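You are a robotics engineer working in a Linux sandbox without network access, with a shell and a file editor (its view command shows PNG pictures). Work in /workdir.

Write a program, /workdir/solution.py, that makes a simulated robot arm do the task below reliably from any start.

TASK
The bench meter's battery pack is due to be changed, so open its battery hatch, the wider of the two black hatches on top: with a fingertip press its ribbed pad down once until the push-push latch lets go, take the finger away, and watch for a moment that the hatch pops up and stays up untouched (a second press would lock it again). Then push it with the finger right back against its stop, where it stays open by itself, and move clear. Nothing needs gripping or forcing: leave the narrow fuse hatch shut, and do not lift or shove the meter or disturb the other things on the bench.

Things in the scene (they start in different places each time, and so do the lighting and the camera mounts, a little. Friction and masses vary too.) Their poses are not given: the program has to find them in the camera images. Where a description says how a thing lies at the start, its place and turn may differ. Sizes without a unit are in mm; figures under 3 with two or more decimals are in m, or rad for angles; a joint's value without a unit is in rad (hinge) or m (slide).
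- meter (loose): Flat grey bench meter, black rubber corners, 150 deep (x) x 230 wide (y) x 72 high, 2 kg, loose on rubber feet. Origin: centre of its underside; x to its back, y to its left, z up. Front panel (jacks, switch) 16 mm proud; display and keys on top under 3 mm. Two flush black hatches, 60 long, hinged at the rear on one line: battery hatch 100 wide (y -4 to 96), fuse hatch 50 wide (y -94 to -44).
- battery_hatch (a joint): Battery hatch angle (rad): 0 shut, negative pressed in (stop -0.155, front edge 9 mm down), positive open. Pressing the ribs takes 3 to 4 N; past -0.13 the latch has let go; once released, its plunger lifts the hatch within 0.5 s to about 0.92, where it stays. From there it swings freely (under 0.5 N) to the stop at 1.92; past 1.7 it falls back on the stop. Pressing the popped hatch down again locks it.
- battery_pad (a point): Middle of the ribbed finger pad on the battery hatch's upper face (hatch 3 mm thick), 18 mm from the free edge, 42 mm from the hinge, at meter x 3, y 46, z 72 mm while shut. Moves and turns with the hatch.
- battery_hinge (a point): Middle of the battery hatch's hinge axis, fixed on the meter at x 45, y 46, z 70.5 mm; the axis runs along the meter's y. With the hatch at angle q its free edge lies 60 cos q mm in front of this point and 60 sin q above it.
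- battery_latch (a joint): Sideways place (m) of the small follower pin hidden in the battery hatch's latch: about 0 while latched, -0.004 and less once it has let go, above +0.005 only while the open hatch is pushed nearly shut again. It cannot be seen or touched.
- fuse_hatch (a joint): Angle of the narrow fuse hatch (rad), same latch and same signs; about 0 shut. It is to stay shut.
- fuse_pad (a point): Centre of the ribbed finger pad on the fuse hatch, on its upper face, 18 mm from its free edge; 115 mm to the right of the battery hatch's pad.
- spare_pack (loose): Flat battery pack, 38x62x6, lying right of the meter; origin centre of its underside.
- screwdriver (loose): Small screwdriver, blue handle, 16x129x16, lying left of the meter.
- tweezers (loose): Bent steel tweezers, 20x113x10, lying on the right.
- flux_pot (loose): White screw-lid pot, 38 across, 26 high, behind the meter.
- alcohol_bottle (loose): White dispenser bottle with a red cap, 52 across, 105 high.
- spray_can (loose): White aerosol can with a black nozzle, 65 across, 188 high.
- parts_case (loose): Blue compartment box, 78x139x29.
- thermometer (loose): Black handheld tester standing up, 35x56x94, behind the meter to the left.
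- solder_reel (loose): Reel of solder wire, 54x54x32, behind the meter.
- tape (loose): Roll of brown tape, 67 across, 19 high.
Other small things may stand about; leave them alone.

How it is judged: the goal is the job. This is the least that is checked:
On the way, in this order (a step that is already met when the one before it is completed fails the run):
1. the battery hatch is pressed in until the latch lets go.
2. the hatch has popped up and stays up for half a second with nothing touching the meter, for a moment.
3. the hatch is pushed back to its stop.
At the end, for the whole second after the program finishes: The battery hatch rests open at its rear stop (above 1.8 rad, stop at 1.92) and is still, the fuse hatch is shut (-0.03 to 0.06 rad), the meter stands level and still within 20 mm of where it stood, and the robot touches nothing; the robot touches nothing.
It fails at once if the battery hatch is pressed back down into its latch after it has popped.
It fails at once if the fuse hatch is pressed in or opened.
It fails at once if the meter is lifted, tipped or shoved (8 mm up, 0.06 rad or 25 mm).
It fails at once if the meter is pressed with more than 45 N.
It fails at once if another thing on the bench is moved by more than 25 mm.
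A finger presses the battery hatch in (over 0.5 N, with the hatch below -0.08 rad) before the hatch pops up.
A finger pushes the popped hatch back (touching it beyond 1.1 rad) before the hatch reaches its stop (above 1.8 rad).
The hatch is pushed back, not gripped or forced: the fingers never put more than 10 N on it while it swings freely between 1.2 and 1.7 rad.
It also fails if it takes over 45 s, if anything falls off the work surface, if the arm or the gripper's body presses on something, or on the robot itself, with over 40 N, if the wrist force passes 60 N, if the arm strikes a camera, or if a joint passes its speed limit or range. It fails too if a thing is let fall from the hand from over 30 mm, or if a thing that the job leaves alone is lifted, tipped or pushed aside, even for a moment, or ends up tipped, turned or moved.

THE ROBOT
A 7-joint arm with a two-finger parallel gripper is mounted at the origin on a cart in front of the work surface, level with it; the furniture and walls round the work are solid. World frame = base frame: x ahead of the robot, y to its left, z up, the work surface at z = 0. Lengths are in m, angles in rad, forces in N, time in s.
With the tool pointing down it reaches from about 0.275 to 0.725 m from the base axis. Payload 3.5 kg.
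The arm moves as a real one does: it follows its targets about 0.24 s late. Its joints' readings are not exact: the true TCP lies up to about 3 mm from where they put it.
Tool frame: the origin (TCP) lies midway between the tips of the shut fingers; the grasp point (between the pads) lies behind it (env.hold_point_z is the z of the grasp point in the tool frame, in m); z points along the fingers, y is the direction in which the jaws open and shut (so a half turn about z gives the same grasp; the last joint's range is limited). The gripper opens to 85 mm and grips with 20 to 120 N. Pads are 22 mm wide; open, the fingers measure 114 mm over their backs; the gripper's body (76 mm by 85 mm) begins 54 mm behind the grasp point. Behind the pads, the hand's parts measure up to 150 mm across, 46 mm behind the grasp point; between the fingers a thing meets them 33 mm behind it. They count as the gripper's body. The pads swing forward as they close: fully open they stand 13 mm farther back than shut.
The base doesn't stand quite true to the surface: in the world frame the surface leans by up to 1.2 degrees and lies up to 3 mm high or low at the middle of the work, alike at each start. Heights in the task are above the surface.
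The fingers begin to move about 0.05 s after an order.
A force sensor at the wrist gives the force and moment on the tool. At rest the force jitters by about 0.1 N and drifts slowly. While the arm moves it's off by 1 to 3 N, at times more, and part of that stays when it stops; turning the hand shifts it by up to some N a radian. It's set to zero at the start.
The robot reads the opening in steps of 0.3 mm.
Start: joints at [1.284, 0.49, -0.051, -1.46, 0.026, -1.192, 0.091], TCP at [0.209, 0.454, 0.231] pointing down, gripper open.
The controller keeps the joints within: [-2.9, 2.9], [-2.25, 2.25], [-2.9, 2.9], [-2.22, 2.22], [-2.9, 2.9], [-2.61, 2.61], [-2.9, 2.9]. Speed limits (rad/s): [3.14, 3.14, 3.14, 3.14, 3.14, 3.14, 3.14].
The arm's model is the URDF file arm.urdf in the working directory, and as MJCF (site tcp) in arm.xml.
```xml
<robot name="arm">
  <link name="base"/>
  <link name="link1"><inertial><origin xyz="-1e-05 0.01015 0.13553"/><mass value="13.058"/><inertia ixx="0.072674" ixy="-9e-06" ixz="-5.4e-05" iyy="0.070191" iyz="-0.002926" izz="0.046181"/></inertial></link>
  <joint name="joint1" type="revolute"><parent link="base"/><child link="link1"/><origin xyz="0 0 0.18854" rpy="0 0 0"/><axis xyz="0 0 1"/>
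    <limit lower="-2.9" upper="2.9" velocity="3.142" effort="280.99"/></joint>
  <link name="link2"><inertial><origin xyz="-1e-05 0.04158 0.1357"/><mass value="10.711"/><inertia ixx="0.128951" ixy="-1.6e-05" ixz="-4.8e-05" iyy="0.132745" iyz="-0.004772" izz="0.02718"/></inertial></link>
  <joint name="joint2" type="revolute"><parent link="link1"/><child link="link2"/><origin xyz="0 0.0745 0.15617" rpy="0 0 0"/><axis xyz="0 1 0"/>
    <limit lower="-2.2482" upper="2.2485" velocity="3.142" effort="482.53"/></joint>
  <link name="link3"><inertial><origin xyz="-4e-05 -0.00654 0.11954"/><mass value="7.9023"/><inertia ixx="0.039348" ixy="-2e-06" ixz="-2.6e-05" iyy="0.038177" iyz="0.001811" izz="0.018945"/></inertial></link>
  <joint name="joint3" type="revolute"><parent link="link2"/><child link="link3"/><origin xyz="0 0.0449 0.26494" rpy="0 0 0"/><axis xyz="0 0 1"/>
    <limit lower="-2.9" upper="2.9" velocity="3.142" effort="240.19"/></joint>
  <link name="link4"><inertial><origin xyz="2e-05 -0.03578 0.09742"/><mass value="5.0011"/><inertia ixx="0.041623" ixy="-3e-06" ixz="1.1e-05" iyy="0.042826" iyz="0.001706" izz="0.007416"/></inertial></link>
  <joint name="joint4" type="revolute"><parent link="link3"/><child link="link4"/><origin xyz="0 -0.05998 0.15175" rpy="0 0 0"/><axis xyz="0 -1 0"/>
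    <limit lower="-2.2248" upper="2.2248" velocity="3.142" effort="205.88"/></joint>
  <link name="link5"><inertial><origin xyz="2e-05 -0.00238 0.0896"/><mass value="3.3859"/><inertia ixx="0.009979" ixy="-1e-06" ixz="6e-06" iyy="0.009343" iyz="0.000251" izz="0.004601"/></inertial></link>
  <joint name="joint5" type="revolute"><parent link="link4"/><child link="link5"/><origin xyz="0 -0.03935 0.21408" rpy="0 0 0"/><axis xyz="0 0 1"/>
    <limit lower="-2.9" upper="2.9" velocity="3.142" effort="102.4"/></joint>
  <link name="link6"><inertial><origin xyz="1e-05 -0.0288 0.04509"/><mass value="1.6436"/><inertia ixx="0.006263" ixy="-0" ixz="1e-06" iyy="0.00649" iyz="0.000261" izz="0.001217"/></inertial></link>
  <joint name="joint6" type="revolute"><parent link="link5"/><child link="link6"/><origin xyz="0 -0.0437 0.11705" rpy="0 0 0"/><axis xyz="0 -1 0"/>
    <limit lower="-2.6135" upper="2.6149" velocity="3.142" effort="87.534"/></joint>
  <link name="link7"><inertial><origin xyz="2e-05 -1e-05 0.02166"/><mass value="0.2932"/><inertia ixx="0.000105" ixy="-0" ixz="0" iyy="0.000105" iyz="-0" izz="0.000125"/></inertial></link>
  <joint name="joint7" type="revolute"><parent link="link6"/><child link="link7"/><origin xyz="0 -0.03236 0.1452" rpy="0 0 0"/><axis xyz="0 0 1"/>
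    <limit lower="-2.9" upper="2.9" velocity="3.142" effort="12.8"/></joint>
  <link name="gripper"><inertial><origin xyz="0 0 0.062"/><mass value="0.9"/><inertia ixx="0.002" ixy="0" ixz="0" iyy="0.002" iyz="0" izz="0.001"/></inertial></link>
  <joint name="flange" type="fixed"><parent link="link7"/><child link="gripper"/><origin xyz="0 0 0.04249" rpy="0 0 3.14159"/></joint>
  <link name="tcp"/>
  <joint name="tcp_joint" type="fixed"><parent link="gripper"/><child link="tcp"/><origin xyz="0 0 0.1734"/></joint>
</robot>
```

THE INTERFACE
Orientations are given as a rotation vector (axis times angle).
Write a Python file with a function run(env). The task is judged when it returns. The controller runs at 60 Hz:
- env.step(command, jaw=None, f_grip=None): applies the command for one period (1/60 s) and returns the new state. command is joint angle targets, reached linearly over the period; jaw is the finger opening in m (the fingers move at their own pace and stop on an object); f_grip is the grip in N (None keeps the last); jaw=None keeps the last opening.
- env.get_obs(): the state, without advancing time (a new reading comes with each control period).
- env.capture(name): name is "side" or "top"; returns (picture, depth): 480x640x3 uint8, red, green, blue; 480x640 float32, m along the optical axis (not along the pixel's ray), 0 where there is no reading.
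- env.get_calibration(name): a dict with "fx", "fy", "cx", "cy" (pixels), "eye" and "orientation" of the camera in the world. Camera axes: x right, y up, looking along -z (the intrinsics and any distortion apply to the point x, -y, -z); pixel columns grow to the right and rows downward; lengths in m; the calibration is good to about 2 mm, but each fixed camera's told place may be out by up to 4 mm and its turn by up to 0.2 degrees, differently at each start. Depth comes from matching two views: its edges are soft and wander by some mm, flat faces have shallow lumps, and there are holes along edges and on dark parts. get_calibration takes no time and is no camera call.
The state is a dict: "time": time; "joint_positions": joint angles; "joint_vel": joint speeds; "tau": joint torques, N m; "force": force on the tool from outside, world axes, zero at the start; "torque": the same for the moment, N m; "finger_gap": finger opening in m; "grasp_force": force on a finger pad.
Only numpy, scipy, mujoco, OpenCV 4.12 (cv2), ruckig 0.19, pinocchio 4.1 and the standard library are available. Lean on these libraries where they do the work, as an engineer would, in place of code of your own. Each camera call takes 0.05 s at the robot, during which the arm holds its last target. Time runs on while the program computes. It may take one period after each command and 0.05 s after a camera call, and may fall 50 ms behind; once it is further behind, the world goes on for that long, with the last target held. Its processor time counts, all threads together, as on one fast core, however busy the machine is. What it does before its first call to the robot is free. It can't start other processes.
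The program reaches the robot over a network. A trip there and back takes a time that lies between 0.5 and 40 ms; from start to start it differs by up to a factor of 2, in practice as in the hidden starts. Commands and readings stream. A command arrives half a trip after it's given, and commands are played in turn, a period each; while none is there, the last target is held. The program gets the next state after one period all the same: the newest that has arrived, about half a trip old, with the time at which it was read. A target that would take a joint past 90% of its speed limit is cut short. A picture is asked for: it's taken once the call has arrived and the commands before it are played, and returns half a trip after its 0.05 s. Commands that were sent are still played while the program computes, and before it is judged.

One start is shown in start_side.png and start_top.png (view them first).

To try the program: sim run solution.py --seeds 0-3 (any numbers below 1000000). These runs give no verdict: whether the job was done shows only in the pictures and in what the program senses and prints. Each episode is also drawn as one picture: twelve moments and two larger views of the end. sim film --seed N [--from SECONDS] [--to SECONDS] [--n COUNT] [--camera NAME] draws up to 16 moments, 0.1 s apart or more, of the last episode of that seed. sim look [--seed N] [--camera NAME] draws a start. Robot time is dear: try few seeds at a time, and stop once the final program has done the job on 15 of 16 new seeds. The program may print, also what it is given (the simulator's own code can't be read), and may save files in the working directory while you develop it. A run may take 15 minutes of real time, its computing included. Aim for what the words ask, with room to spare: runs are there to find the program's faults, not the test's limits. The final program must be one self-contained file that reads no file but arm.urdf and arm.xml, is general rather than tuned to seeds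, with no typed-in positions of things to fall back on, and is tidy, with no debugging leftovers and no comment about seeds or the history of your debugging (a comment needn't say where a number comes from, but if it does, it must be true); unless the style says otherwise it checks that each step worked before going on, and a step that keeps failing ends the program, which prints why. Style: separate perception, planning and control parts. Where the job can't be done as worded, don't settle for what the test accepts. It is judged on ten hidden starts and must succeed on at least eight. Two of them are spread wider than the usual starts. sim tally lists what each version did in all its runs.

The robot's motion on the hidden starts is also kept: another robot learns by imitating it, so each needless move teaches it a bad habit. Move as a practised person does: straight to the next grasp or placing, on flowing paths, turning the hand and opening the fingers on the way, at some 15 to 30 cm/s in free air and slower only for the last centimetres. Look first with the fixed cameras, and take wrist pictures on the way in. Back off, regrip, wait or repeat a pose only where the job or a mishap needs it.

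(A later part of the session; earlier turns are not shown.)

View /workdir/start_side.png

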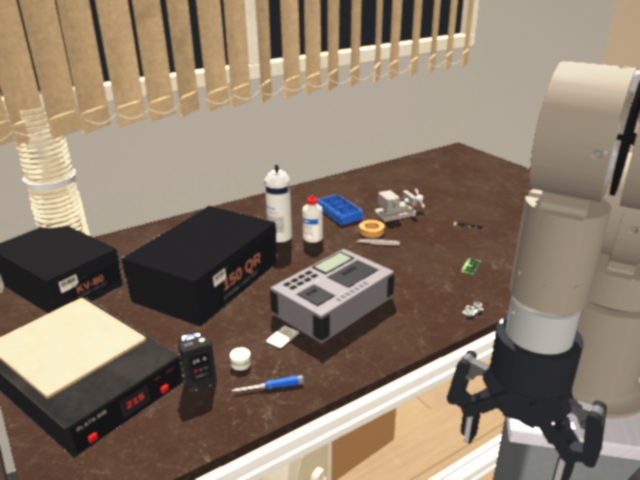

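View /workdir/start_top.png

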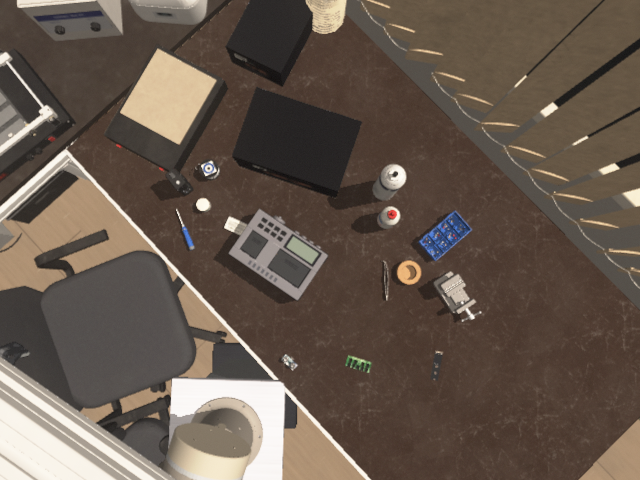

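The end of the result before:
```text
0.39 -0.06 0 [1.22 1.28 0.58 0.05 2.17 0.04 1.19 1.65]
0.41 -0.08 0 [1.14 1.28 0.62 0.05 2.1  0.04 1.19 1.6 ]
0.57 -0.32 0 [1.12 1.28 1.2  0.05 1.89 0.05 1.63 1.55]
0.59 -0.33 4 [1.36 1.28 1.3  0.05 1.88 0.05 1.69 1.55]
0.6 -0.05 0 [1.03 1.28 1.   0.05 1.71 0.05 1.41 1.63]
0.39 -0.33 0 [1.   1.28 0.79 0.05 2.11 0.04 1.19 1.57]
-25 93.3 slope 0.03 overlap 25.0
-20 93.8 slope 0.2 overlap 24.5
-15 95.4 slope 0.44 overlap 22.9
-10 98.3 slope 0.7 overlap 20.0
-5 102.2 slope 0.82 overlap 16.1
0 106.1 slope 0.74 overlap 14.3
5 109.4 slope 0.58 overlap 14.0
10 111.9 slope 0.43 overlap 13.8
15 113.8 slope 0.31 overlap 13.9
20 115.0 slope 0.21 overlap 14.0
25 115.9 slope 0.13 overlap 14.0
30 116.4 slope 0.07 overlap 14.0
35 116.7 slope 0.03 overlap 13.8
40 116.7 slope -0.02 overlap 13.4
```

```bash
cd /workdir; cat solution.py - wrap.py > fault.py <<'E'

_feel=Arm.feel;_n={'seek':0,'press':0,'stop':0}
def feel(s,d,v,dist,rise,base=None):
    k={SEEK_SPEED:'seek',PRESS_SPEED:'press',STOP_SPEED:'stop'}[v];_n[k]+=1
    if _n[k]==1 and k!='seek': return True
    return _feel(s,d,v,dist,rise,base)
Arm.feel=feel
_push=Plan.push
def push(s):
    r=_push(s)
    if _n['stop']==0: r.controls[-1]-=s.back*.018
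    return r
Plan.push=push
E
sim run fault.py --seeds 11
```

```text
seed 11: ran (21.37 s, 0.13 s of it while the program computed)
  peaks (forces smoothed over 0.04 s; joint_speed as a share of its limit): {'wrist_N': 11.57, 'joint_speed': 0.25}
  printed:
    The hatch is still shut; pressing again.
    The hatch has popped up to about 0.95 rad.
    The hatch is not at its stop; pushing again.
    The hatch rests open at about 1.95 rad; its stop was felt.
seed 11 drawn, picture: /workdir/pics/film_17_11.png
1 run
```

```bash
cd /workdir; sim run solution.py --seeds 100-107
```

```text
seed 100: ran (12.64 s, 0.11 s of it while the program computed)
  peaks (forces smoothed over 0.04 s; joint_speed as a share of its limit): {'wrist_N': 12.31, 'joint_speed': 0.22}
  printed:
    The hatch has popped up to about 0.90 rad.
    The hatch rests open at about 2.00 rad; its stop was felt.
seed 101: ran (12.11 s, 0.12 s of it while the program computed)
  peaks (forces smoothed over 0.04 s; joint_speed as a share of its limit): {'wrist_N': 11.58, 'joint_speed': 0.2}
  printed:
    The hatch has popped up to about 0.90 rad.
    The hatch rests open at about 1.85 rad; its stop was felt.
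seed 102: ran (13.08 s, 0.13 s of it while the program computed)
  peaks (forces smoothed over 0.04 s; joint_speed as a share of its limit): {'wrist_N': 11.82, 'joint_speed': 0.22}
  printed:
    The hatch has popped up to about 0.90 rad.
    The hatch rests open at about 1.95 rad; its stop was felt.
seed 103: ran (12.53 s, 0.13 s of it while the program computed)
  peaks (forces smoothed over 0.04 s; joint_speed as a share of its limit): {'wrist_N': 13.71, 'joint_speed': 0.35}
  printed:
    The hatch has popped up to about 0.85 rad.
    The hatch rests open at about 1.90 rad; its stop was felt.
seed 104: ran (12.51 s, 0.14 s of it while the program computed)
  peaks (forces smoothed over 0.04 s; joint_speed as a share of its limit): {'wrist_N': 13.5, 'joint_speed': 0.24}
  printed:
    The hatch has popped up to about 1.00 rad.
    The hatch rests open at about 1.95 rad; its stop was felt.
seed 105: ran (11.77 s, 0.08 s of it while the program computed)
  peaks (forces smoothed over 0.04 s; joint_speed as a share of its limit): {'wrist_N': 14.61, 'joint_speed': 0.24}
  printed:
    The hatch has popped up to about 0.90 rad.
    The hatch rests open at about 2.00 rad; its stop was felt.
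seed 106: ran (12.42 s, 0.09 s of it while the program computed)
  peaks (forces smoothed over 0.04 s; joint_speed as a share of its limit): {'wrist_N': 12.76, 'joint_speed': 0.25}
  printed:
    The hatch has popped up to about 1.00 rad.
    The hatch rests open at about 2.00 rad; its stop was felt.
seed 107: ran (12.5 s, 0.25 s of it while the program computed)
  peaks (forces smoothed over 0.04 s; joint_speed as a share of its limit): {'wrist_N': 12.95, 'joint_speed': 0.27}
  printed:
    The hatch has popped up to about 0.85 rad.
    The hatch rests open at about 2.00 rad; its stop was felt.
seed 100 drawn, picture: /workdir/pics/film_25_100.png
seed 101 drawn, picture: /workdir/pics/film_25_101.png
seed 102 drawn, picture: /workdir/pics/film_25_102.png
seed 103 drawn, picture: /workdir/pics/film_25_103.png
seed 104 drawn, picture: /workdir/pics/film_25_104.png
seed 105 drawn, picture: /workdir/pics/film_25_105.png
seed 106 drawn, picture: /workdir/pics/film_25_106.png
seed 107 drawn, picture: /workdir/pics/film_25_107.png
8 run
```

```bash
cd /workdir; sim run solution.py --seeds 108-115; python3 - <<'E'
import cv2,glob,numpy as np
o=[]
for s in range(100,116):
    im=cv2.imread(glob.glob(f'pics/film_*_{s}.png')[0])[675:,600:][130:330,170:450]
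    im=(255*(im/255.)**.6).astype('u1');im=cv2.resize(im,None,fx=1.5,fy=1.5);cv2.putText(im,str(s),(5,20),0,.7,(0,255,255),2);o.append(im)
cv2.imwrite('o.png',np.vstack([np.hstack(o[i:i+4]) for i in range(0,16,4)]))
from lib import *
import pickle
class E:
    def __init__(s,d,i):s.d=d;s.i=i
    def capture(s,n):
        c,p,_=s.d['pics'][s.i];s.i+=1;return p
    def get_calibration(s,n):return s.d['cal'][n]
for f in sorted(glob.glob('data/r*')):
    d=pickle.load(open(f,'rb'))
    if len(d['pics'])<3:continue
    M=find_meter(E(d,0)).by_camera['side'];g=top_grid(.07,.11,.001)[:90]
    a,b=[local_contrast(V.sample(V.grey,M.to_world(g))+1) for V in(View(E(d,1),'side'),View(E(d,-1),'side'))]
    c,w=cv2.findTransformECC(a,b,np.eye(2,3,dtype='f4'),cv2.MOTION_TRANSLATION);print(round(c,2),w[:,2].round(2))
E
```

View /workdir/o.png

View /workdir/pics/film_25_105.png

```text
seed 108: ran (12.82 s, 0.24 s of it while the program computed)
  peaks (forces smoothed over 0.04 s; joint_speed as a share of its limit): {'wrist_N': 12.89, 'joint_speed': 0.24}
  printed:
    The hatch has popped up to about 0.85 rad.
    The hatch rests open at about 1.90 rad; its stop was felt.
seed 109: ran (12.04 s, 0.19 s of it while the program computed)
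  peaks (forces smoothed over 0.04 s; joint_speed as a share of its limit): {'wrist_N': 12.14, 'joint_speed': 0.26}
  printed:
    The hatch has popped up to about 0.95 rad.
    The hatch rests open at about 2.05 rad; its stop was felt.
seed 110: ran (13.46 s, 0.24 s of it while the program computed)
  peaks (forces smoothed over 0.04 s; joint_speed as a share of its limit): {'wrist_N': 11.6, 'joint_speed': 0.23}
  printed:
    The hatch has popped up to about 0.95 rad.
    The hatch rests open at about 1.85 rad; its stop was felt.
seed 111: ran (12.67 s, 0.15 s of it while the program computed)
  peaks (forces smoothed over 0.04 s; joint_speed as a share of its limit): {'wrist_N': 13.37, 'joint_speed': 0.26}
  printed:
    The hatch has popped up to about 0.95 rad.
    The hatch rests open at about 1.90 rad; its stop was felt.
seed 112: ran (12.26 s, 0.06 s of it while the program computed)
  peaks (forces smoothed over 0.04 s; joint_speed as a share of its limit): {'wrist_N': 12.78, 'joint_speed': 0.24}
  printed:
    The hatch has popped up to about 0.95 rad.
    The hatch rests open at about 1.95 rad; its stop was felt.
seed 113: ran (13.1 s, 0.11 s of it while the program computed)
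  peaks (forces smoothed over 0.04 s; joint_speed as a share of its limit): {'wrist_N': 11.93, 'joint_speed': 0.22}
  printed:
    The hatch has popped up to about 0.90 rad.
    The hatch rests open at about 1.95 rad; its stop was felt.
seed 114: ran (11.77 s, 0.13 s of it while the program computed)
  peaks (forces smoothed over 0.04 s; joint_speed as a share of its limit): {'wrist_N': 13.4, 'joint_speed': 0.26}
  printed:
    The hatch has popped up to about 0.90 rad.
    The hatch rests open at about 2.10 rad; its stop was felt.
seed 115: ran (12.57 s, 0.11 s of it while the program computed)
  peaks (forces smoothed over 0.04 s; joint_speed as a share of its limit): {'wrist_N': 12.04, 'joint_speed': 0.25}
  printed:
    The hatch has popped up to about 0.85 rad.
    The hatch rests open at about 1.85 rad; its stop was felt.
seed 108 drawn, picture: /workdir/pics/film_33_108.png
seed 109 drawn, picture: /workdir/pics/film_33_109.png
seed 110 drawn, picture: /workdir/pics/film_33_110.png
seed 111 drawn, picture: /workdir/pics/film_33_111.png
seed 112 drawn, picture: /workdir/pics/film_33_112.png
seed 113 drawn, picture: /workdir/pics/film_33_113.png
seed 114 drawn, picture: /workdir/pics/film_33_114.png
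seed 115 drawn, picture: /workdir/pics/film_33_115.png
8 run
1.0 [-0.    0.01]
1.0 [ 0. -0.]
0.93 [-0.07 -0.33]
0.83 [ 0.17 -0.32]
0.97 [-0.03 -0.18]
0.96 [-0.07 -0.23]
1.0 [-0.02  0.  ]
```

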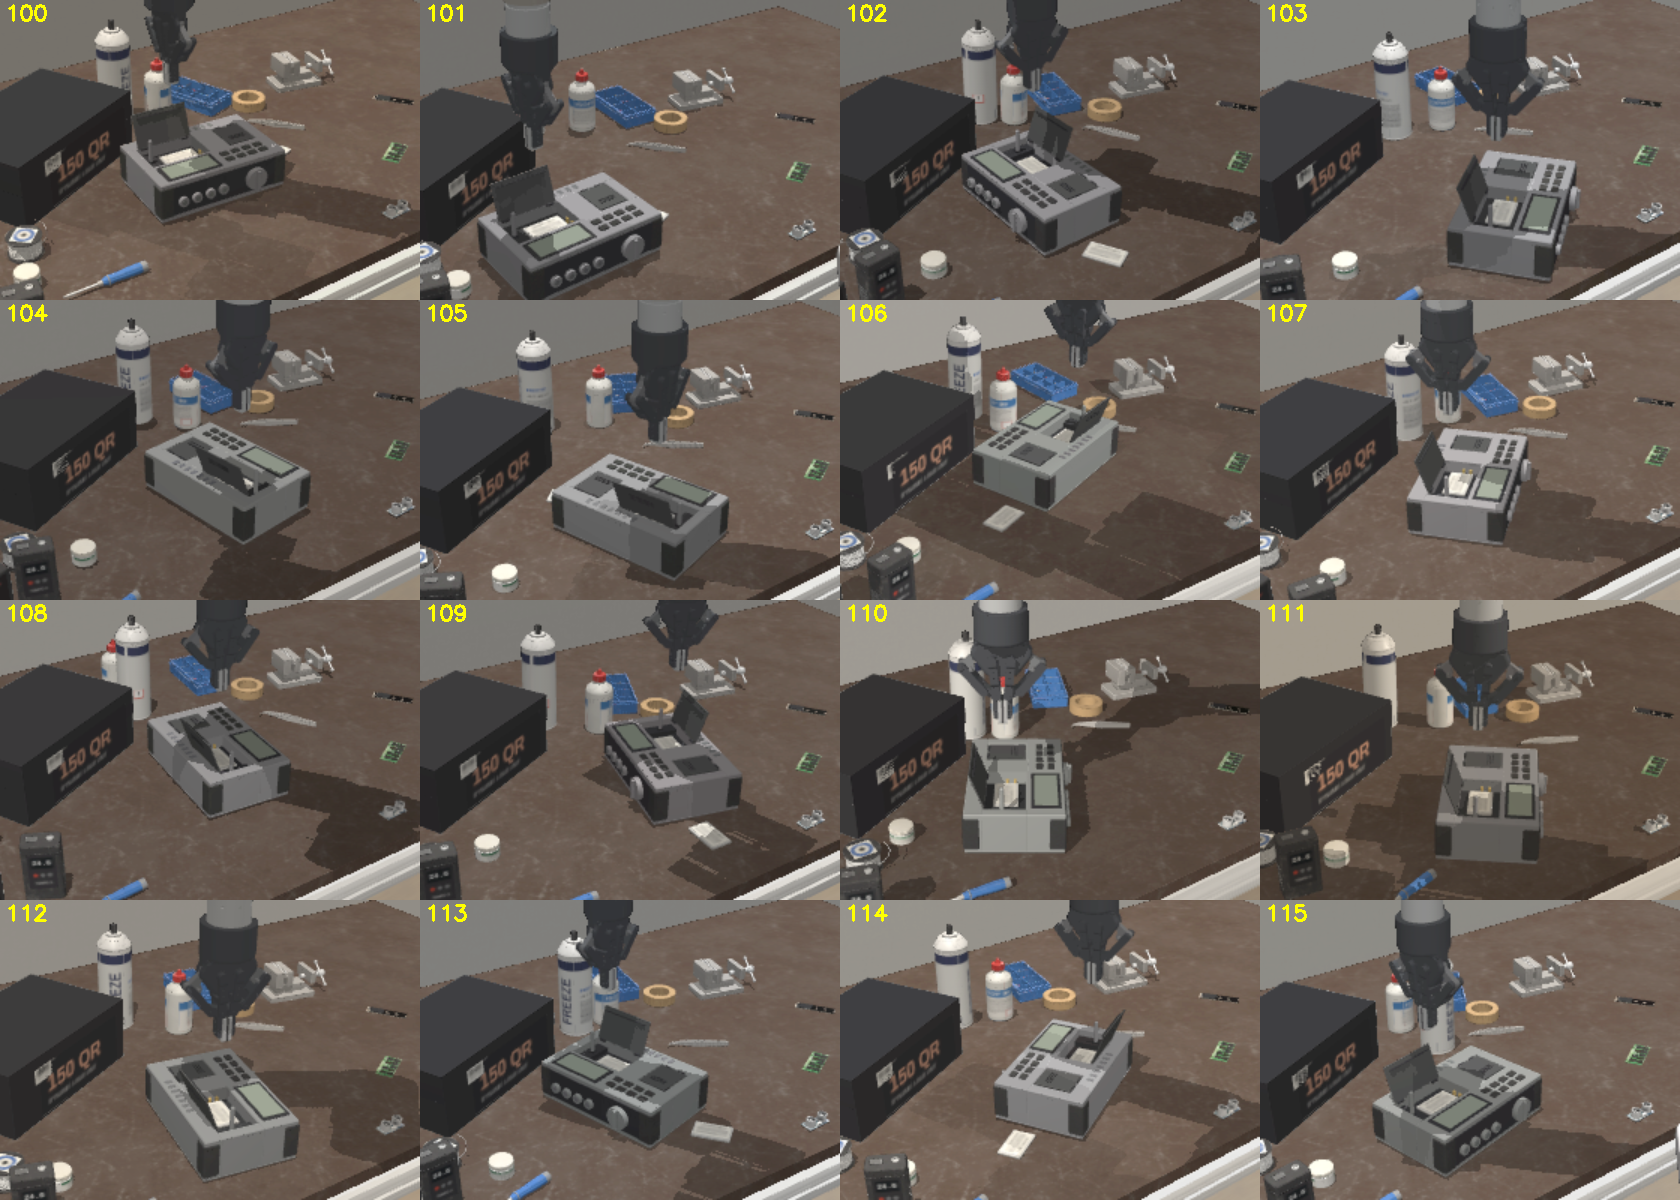

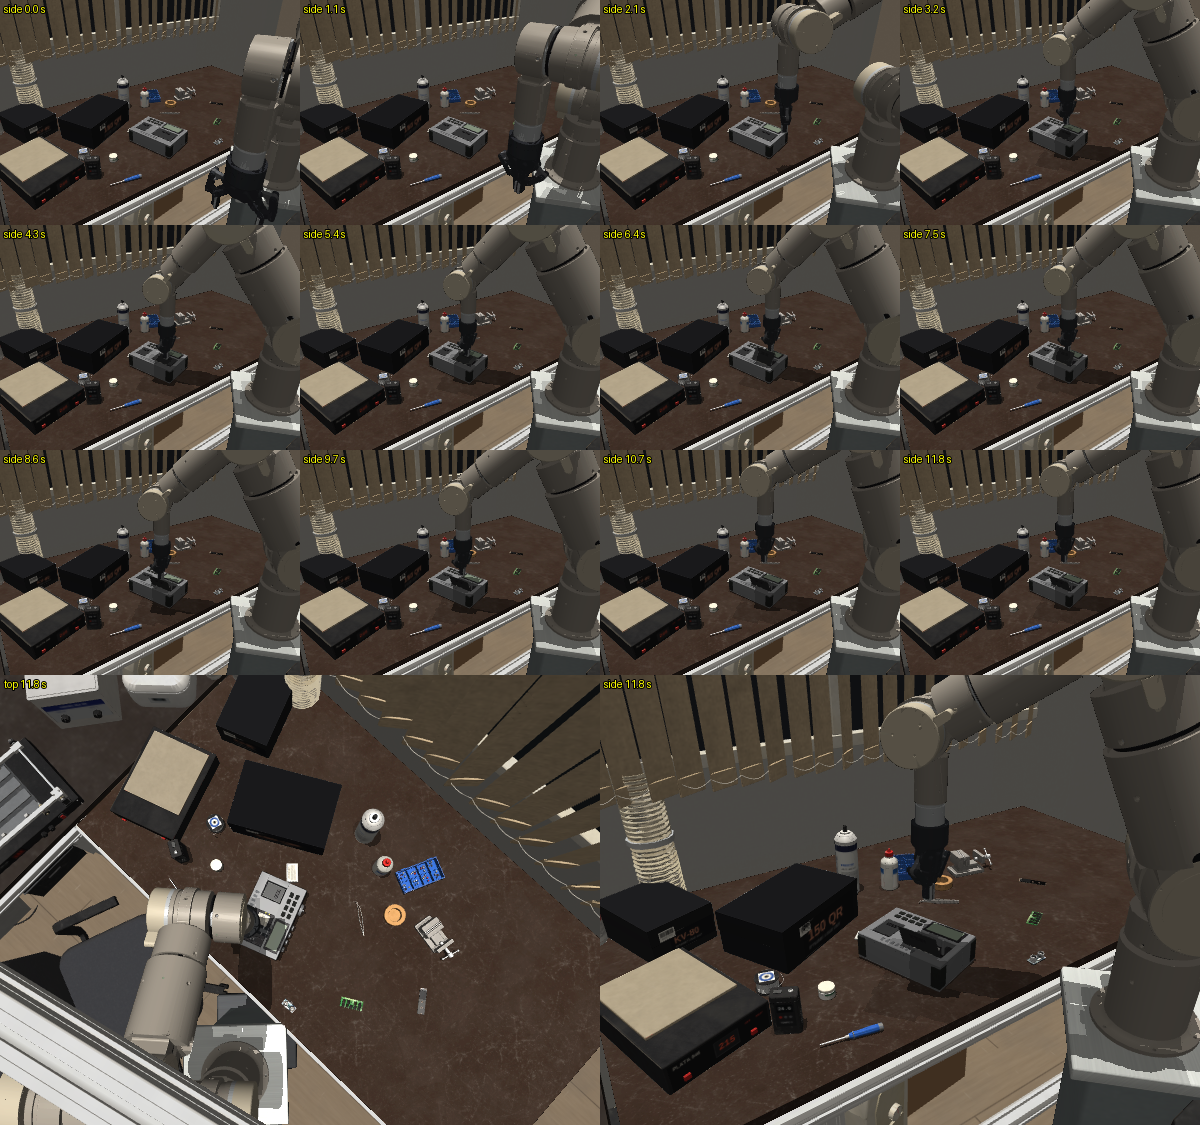

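```bash
cd /workdir; sim tally; sed -n '195,420p' solution.py; mkdir -p dev; mv part?.py exp*.py t?.py l*.py v*.py wrap.py dev.py fault.py probe.py o.png h.png tops.png sides.png data dev/; ls
```

```text
version 1, probe.py: 8 runs, on seeds 0-7; peak wrist force 0 N, highest fall 0 mm, largest shift of a thing to be left alone 0 mm
version 2, exp.py: 1 runs, on seeds 0; peak wrist force 28 N, highest fall 0 mm, largest shift of a thing to be left alone 0 mm
version 3, dev.py: 3 runs, on seeds 1-3; peak wrist force 13 N, highest fall 0 mm, largest shift of a thing to be left alone 0 mm
version 4, dev.py: 4 runs, on seeds 10-13; peak wrist force 14 N, highest fall 0 mm, largest shift of a thing to be left alone 0 mm
version 5, fault.py: 1 runs, on seeds 11; peak wrist force 12 N, highest fall 0 mm, largest shift of a thing to be left alone 0 mm
version 6, solution.py as it stands: 16 runs, on seeds 100-115; peak wrist force 15 N, highest fall 0 mm, largest shift of a thing to be left alone 0 mm
    meter: Frame
    by_camera: dict


def find_meter(env):
    """Find the meter from above, then average out part of the calibration error with the side camera."""
    top, side = View(env, "top"), View(env, "side")
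    rough = search_meter(top, fit_bench(top.cloud(stride=4)))
    both_ways = [refine_meter(top, rough.moved([0, 0, 0], turn)) for turn in (0, np.pi)]
    from_top, match = max(both_ways, key=lambda fit: fit[1])
    if match < MIN_MATCH:
        raise StepFailed("the meter and its two hatches were not found")
    from_side, match = refine_meter(side, from_top)
    if match < MIN_MATCH:
        return Sighting(from_top, {"top": from_top, "side": from_top})
    meter = Frame(0.6 * from_top.origin + 0.4 * from_side.origin, from_top.axes)
    return Sighting(meter, {"top": from_top, "side": from_side})


def hatch_evidence(view, meter, angles):
    """Score each hatch angle: pixels on such a hatch count for it, pixels seen through it against it."""
    box = [[x, y, z] for x in (HATCH_X[0], 0.07) for y in BATTERY_Y for z in (0.06, 0.135)]
    corners = view.project(meter.to_world(box))
    low, high = np.clip([corners.min(axis=0), corners.max(axis=0)], 0, view.depth.shape[::-1]).astype(int)
    rows, cols = np.nonzero(view.depth[low[1]:high[1], low[0]:high[0]])
    pixels = low + np.column_stack([cols, rows])
    depth = view.depth[pixels[:, 1], pixels[:, 0]]
    rays = view.rays(pixels) @ meter.axes
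    eye = meter.to_local(view.camera.origin) - HINGE
    scores = []
    for angle in angles:
        along, normal = np.array([[-np.cos(angle), 0, np.sin(angle)], [np.sin(angle), 0, np.cos(angle)]])
        expected = -(eye @ normal) / (rays @ normal + 1e-12)
        hits = eye + rays * expected[:, None]
        on_hatch = (hits @ along > 0.015) & (hits @ along < HATCH_LENGTH - 0.003) & (abs(hits[:, 1]) < 0.046)
        beyond = (depth - expected)[on_hatch] / 0.007
        agreement = np.exp(-0.5 * beyond ** 2)
        scores.append(np.where(beyond > 0, 2 * agreement - 1, agreement).sum())
    return np.array(scores)


def hatch_angle(env, sighting):
    """The battery hatch's angle that agrees best with fresh depth pictures from both cameras."""
    angles = np.arange(0, 2.11, 0.05)
    scores = sum(hatch_evidence(View(env, name), meter, angles) for name, meter in sighting.by_camera.items())
    return angles[np.argmax(scores)]


# --------------------------------------------------------------------------------------- planning

FINGER_HALF = 0.008     # from the TCP to the back of a shut fingertip
PRESSED_DEPTH = 0.005   # of the fingertip below the meter's top, with the pad fully pressed
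CLEAR_HEIGHT = 0.22     # above the things that stand around the meter
PRESS_MARGIN = 0.012    # how far above the pad the finger starts to feel for it
STOP_MARGIN = 0.007     # how far before the hatch's stop the finger starts to feel for it
EDGE_OVERLAP = 0.014    # how far below the hatch's free edge the fingertip pushes

TRAVEL_SPEED = 0.28
NEAR_SPEED = 0.15
PUSH_SPEED = 0.06
SEEK_SPEED = 0.018
PRESS_SPEED = 0.005
STOP_SPEED = 0.007


@dataclass
class Stroke:
    """A free move along a Bezier curve that starts where the fingertip's target is."""
    controls: np.ndarray
    speed: float
    end_speed: float = 0.0


def base_swing(start, ends):
    """The turn about the base's axis that carries the bearing of one point to that of others."""
    bearings = np.arctan2(ends[..., 1], ends[..., 0]) - np.arctan2(start[1], start[0])
    return Rotation.from_rotvec(np.multiply.outer(bearings, [0, 0, 1]))


def choose_hand_axes(meter, position, axes):
    """Hand pointing down with its pads parallel to the hinge, the way round that turns the wrist least."""
    carried = base_swing(position, meter.to_world(PAD)).apply(axes[:, 0])
    sign = 1 if carried @ meter.axes[:, 1] > 0 else -1
    return meter.axes @ np.array([[0, sign, 0], [sign, 0, 0], [0, 0, -1]])


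class Plan:
    """The fingertip's strokes. They lie in the upright plane through the middle of the battery hatch."""

    WATCH_X, WATCH_Z = HATCH_X[0] - 0.019, METER_TOP + 0.022    # in front of the hatch's sweep
    PUSH_Z = HINGE[2] + HATCH_LENGTH - EDGE_OVERLAP
    STOP_X = HINGE[0] - (PUSH_Z - HINGE[2]) / np.tan(STOP_ANGLE) - FINGER_HALF - 0.0015
    LEAVE_Z = HINGE[2] + HATCH_LENGTH + 0.06

    def __init__(self, meter):
        self.meter = meter
        self.down, self.back = -meter.axes[:, 2], meter.axes[:, 0]

    def level_to_pressed_pad(self, fingertip):
        """Correct the meter's height from where the fingertip is with the pad fully pressed."""
        self.meter = self.meter.moved([0, 0, self.meter.to_local(fingertip)[2] - PAD[2] + PRESSED_DEPTH])

    def _points(self, *xz):
        return self.meter.to_world([[x, PAD[1], z] for x, z in xz])

    def to_pad(self):
        """Arc over the bench and come down towards the pad, ending at feeling speed."""
        heights = CLEAR_HEIGHT + 0.02, CLEAR_HEIGHT, PAD[2] + PRESS_MARGIN
        return Stroke(self._points(*[(PAD[0], z) for z in heights]), TRAVEL_SPEED, SEEK_SPEED)

    def back_to_pad(self):
        """From the watching place to above the pad, for another press."""
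        heights = self.WATCH_Z, PAD[2] + PRESS_MARGIN
        return Stroke(self._points(*[(PAD[0], z) for z in heights]), PUSH_SPEED, SEEK_SPEED)

    def off_pad(self):
        """Up and forward off the pad, out of the way of the rising hatch."""
        x, z = self.WATCH_X, self.WATCH_Z
        return Stroke(self._points((PAD[0], z), (x + 0.024, z + 0.008), (x, z)), NEAR_SPEED)

    def push(self):
        """Under the popped hatch's free edge and along its arc, to just short of the stop."""
        edge_x = HINGE[0] - HATCH_LENGTH * np.cos(POPPED_ANGLE)
        controls = [(edge_x - 0.008, self.WATCH_Z - 0.006), (edge_x - 0.020, self.PUSH_Z + 0.003),
                    (self.STOP_X - STOP_MARGIN, self.PUSH_Z)]
        return Stroke(self._points(*controls), PUSH_SPEED, STOP_SPEED)

    def clear(self):
        """Away from the open hatch and up."""
        x = self.STOP_X - 0.03
        return Stroke(self._points((x, self.PUSH_Z + 0.025), (x, self.LEAVE_Z)), TRAVEL_SPEED)

    def back_to_watch(self):
        """From the clear pose down in front of the hatch, for another push."""
        return Stroke(self._points((self.WATCH_X, self.LEAVE_Z), (self.WATCH_X, self.WATCH_Z)), NEAR_SPEED)


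def straight_up(start):
    """The way out after a failure."""
    return Stroke(np.array([[start[0], start[1], Plan.LEAVE_Z]]), NEAR_SPEED)


def time_stroke(start, stroke):
    """Fingertip positions, one per period, and the share of the way done at each."""
    curve = BPoly(np.vstack([start, stroke.controls])[:, None], [0, 1])
    knots = np.linspace(0, 1, 300)
    lengths = np.append(0, np.cumsum(np.linalg.norm(np.diff(curve(knots), axis=0), axis=1)))
    goal = ruckig.InputParameter(1)
    goal.current_position, goal.current_velocity, goal.current_acceleration = [0.0], [0.0], [0.0]
    goal.target_position, goal.target_velocity = [lengths[-1]], [stroke.end_speed]
    goal.max_velocity, goal.max_acceleration, goal.max_jerk = [stroke.speed], [0.5], [3.0]
    profile = ruckig.Trajectory(1)
    ruckig.Ruckig(1).calculate(goal, profile)
    times = np.linspace(0, profile.duration, int(np.ceil(profile.duration / DT)) + 1)[1:]
    done = np.array([profile.at_time(t)[0][0] for t in times])
    return curve(np.interp(done, lengths, knots)), done / lengths[-1]


def time_turn(start_axes, end_axes, positions, shares):
    """Hand axes along a stroke: the hand swings with the base, and the wrist smoothly adds the rest."""
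    swing = base_swing(positions[0], positions)
    wrist = Slerp([0, 1], Rotation.from_matrix([start_axes, swing[-1].as_matrix().T @ end_axes]))
    shares = np.clip(shares / 0.9, 0, 1)
    return (swing * wrist(shares ** 2 * (3 - 2 * shares))).as_matrix()


# ---------------------------------------------------------------------------------------- control

COLLISION_FORCE = 25.0
TOUCH_FORCE = 2.0       # rise that marks the first touch on the pad
BOTTOM_FORCE = 8.0      # well above the latch's spring: the end of the pad's travel
STOP_FORCE = 1.8        # rise that marks the hatch's rear stop
PUSH_FORCE_LIMIT = 9.0


class Arm:
    """Streams fingertip poses to the arm, fingers shut, and feels for contact."""

    MOVING_JOINTS = [0, 1, 3, 4, 5, 6]      # the elbow's swivel is left as it starts

    def __init__(self, env, model):
        self.env, self.model, self.data = env, model, mujoco.MjData(model)
        self.state = env.get_obs()
        self.joints = np.array(self.state["joint_positions"])
        self.target, self.axes = self._forward(self.joints)
        self.forces = deque([self.state["force"]], maxlen=21)

    def _forward(self, joints):
        self.data.qpos[:] = joints
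        mujoco.mj_kinematics(self.model, self.data)
        site = self.data.site("tcp")
        return site.xpos.copy(), site.xmat.reshape(3, 3).copy()

    def _inverse(self, position, axes):
        joints, jacobian = self.joints.copy(), np.zeros((6, 7))
        for _ in range(3):
            now, now_axes = self._forward(joints)
            error = np.append(position - now, Rotation.from_matrix(axes @ now_axes.T).as_rotvec())
            mujoco.mj_comPos(self.model, self.data)
            mujoco.mj_jacSite(self.model, self.data, jacobian[:3], jacobian[3:], self.model.site("tcp").id)
            joints[self.MOVING_JOINTS] += np.linalg.solve(jacobian[:, self.MOVING_JOINTS], error)
        in_range = np.all(abs(joints) < self.model.jnt_range[:, 1] - 0.02)
        if not in_range or abs(joints - self.joints).max() > 2.5 * DT:
            raise StepFailed("the fingertip's path is out of the arm's reach")
        return joints

    @property
    def position(self):
        return self._forward(self.state["joint_positions"])[0]

    def _step(self, position, axes):
        self.joints, self.target, self.axes = self._inverse(position, axes), position, axes
        self.state = self.env.step(self.joints, jaw=0.0, f_grip=40.0)
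        self.forces.append(self.state["force"])

    def hold(self, seconds):
        for _ in range(round(seconds / DT)):
            self._step(self.target, self.axes)

    def ease_off(self, direction):
        """Pull the target, which runs ahead of the lagging arm, back to just short of the fingertip."""
        lead = (self.target - self.position) @ direction
        self._step(self.target - direction * np.clip(lead + 0.0005, 0, 0.008), self.axes)

    def follow(self, stroke, axes=None, force_limit=COLLISION_FORCE):
        """Run a stroke, turning the hand to the given axes on the way."""
arm.urdf
arm.xml
dev
pics
solution.py
start_side.png
start_top.png
```

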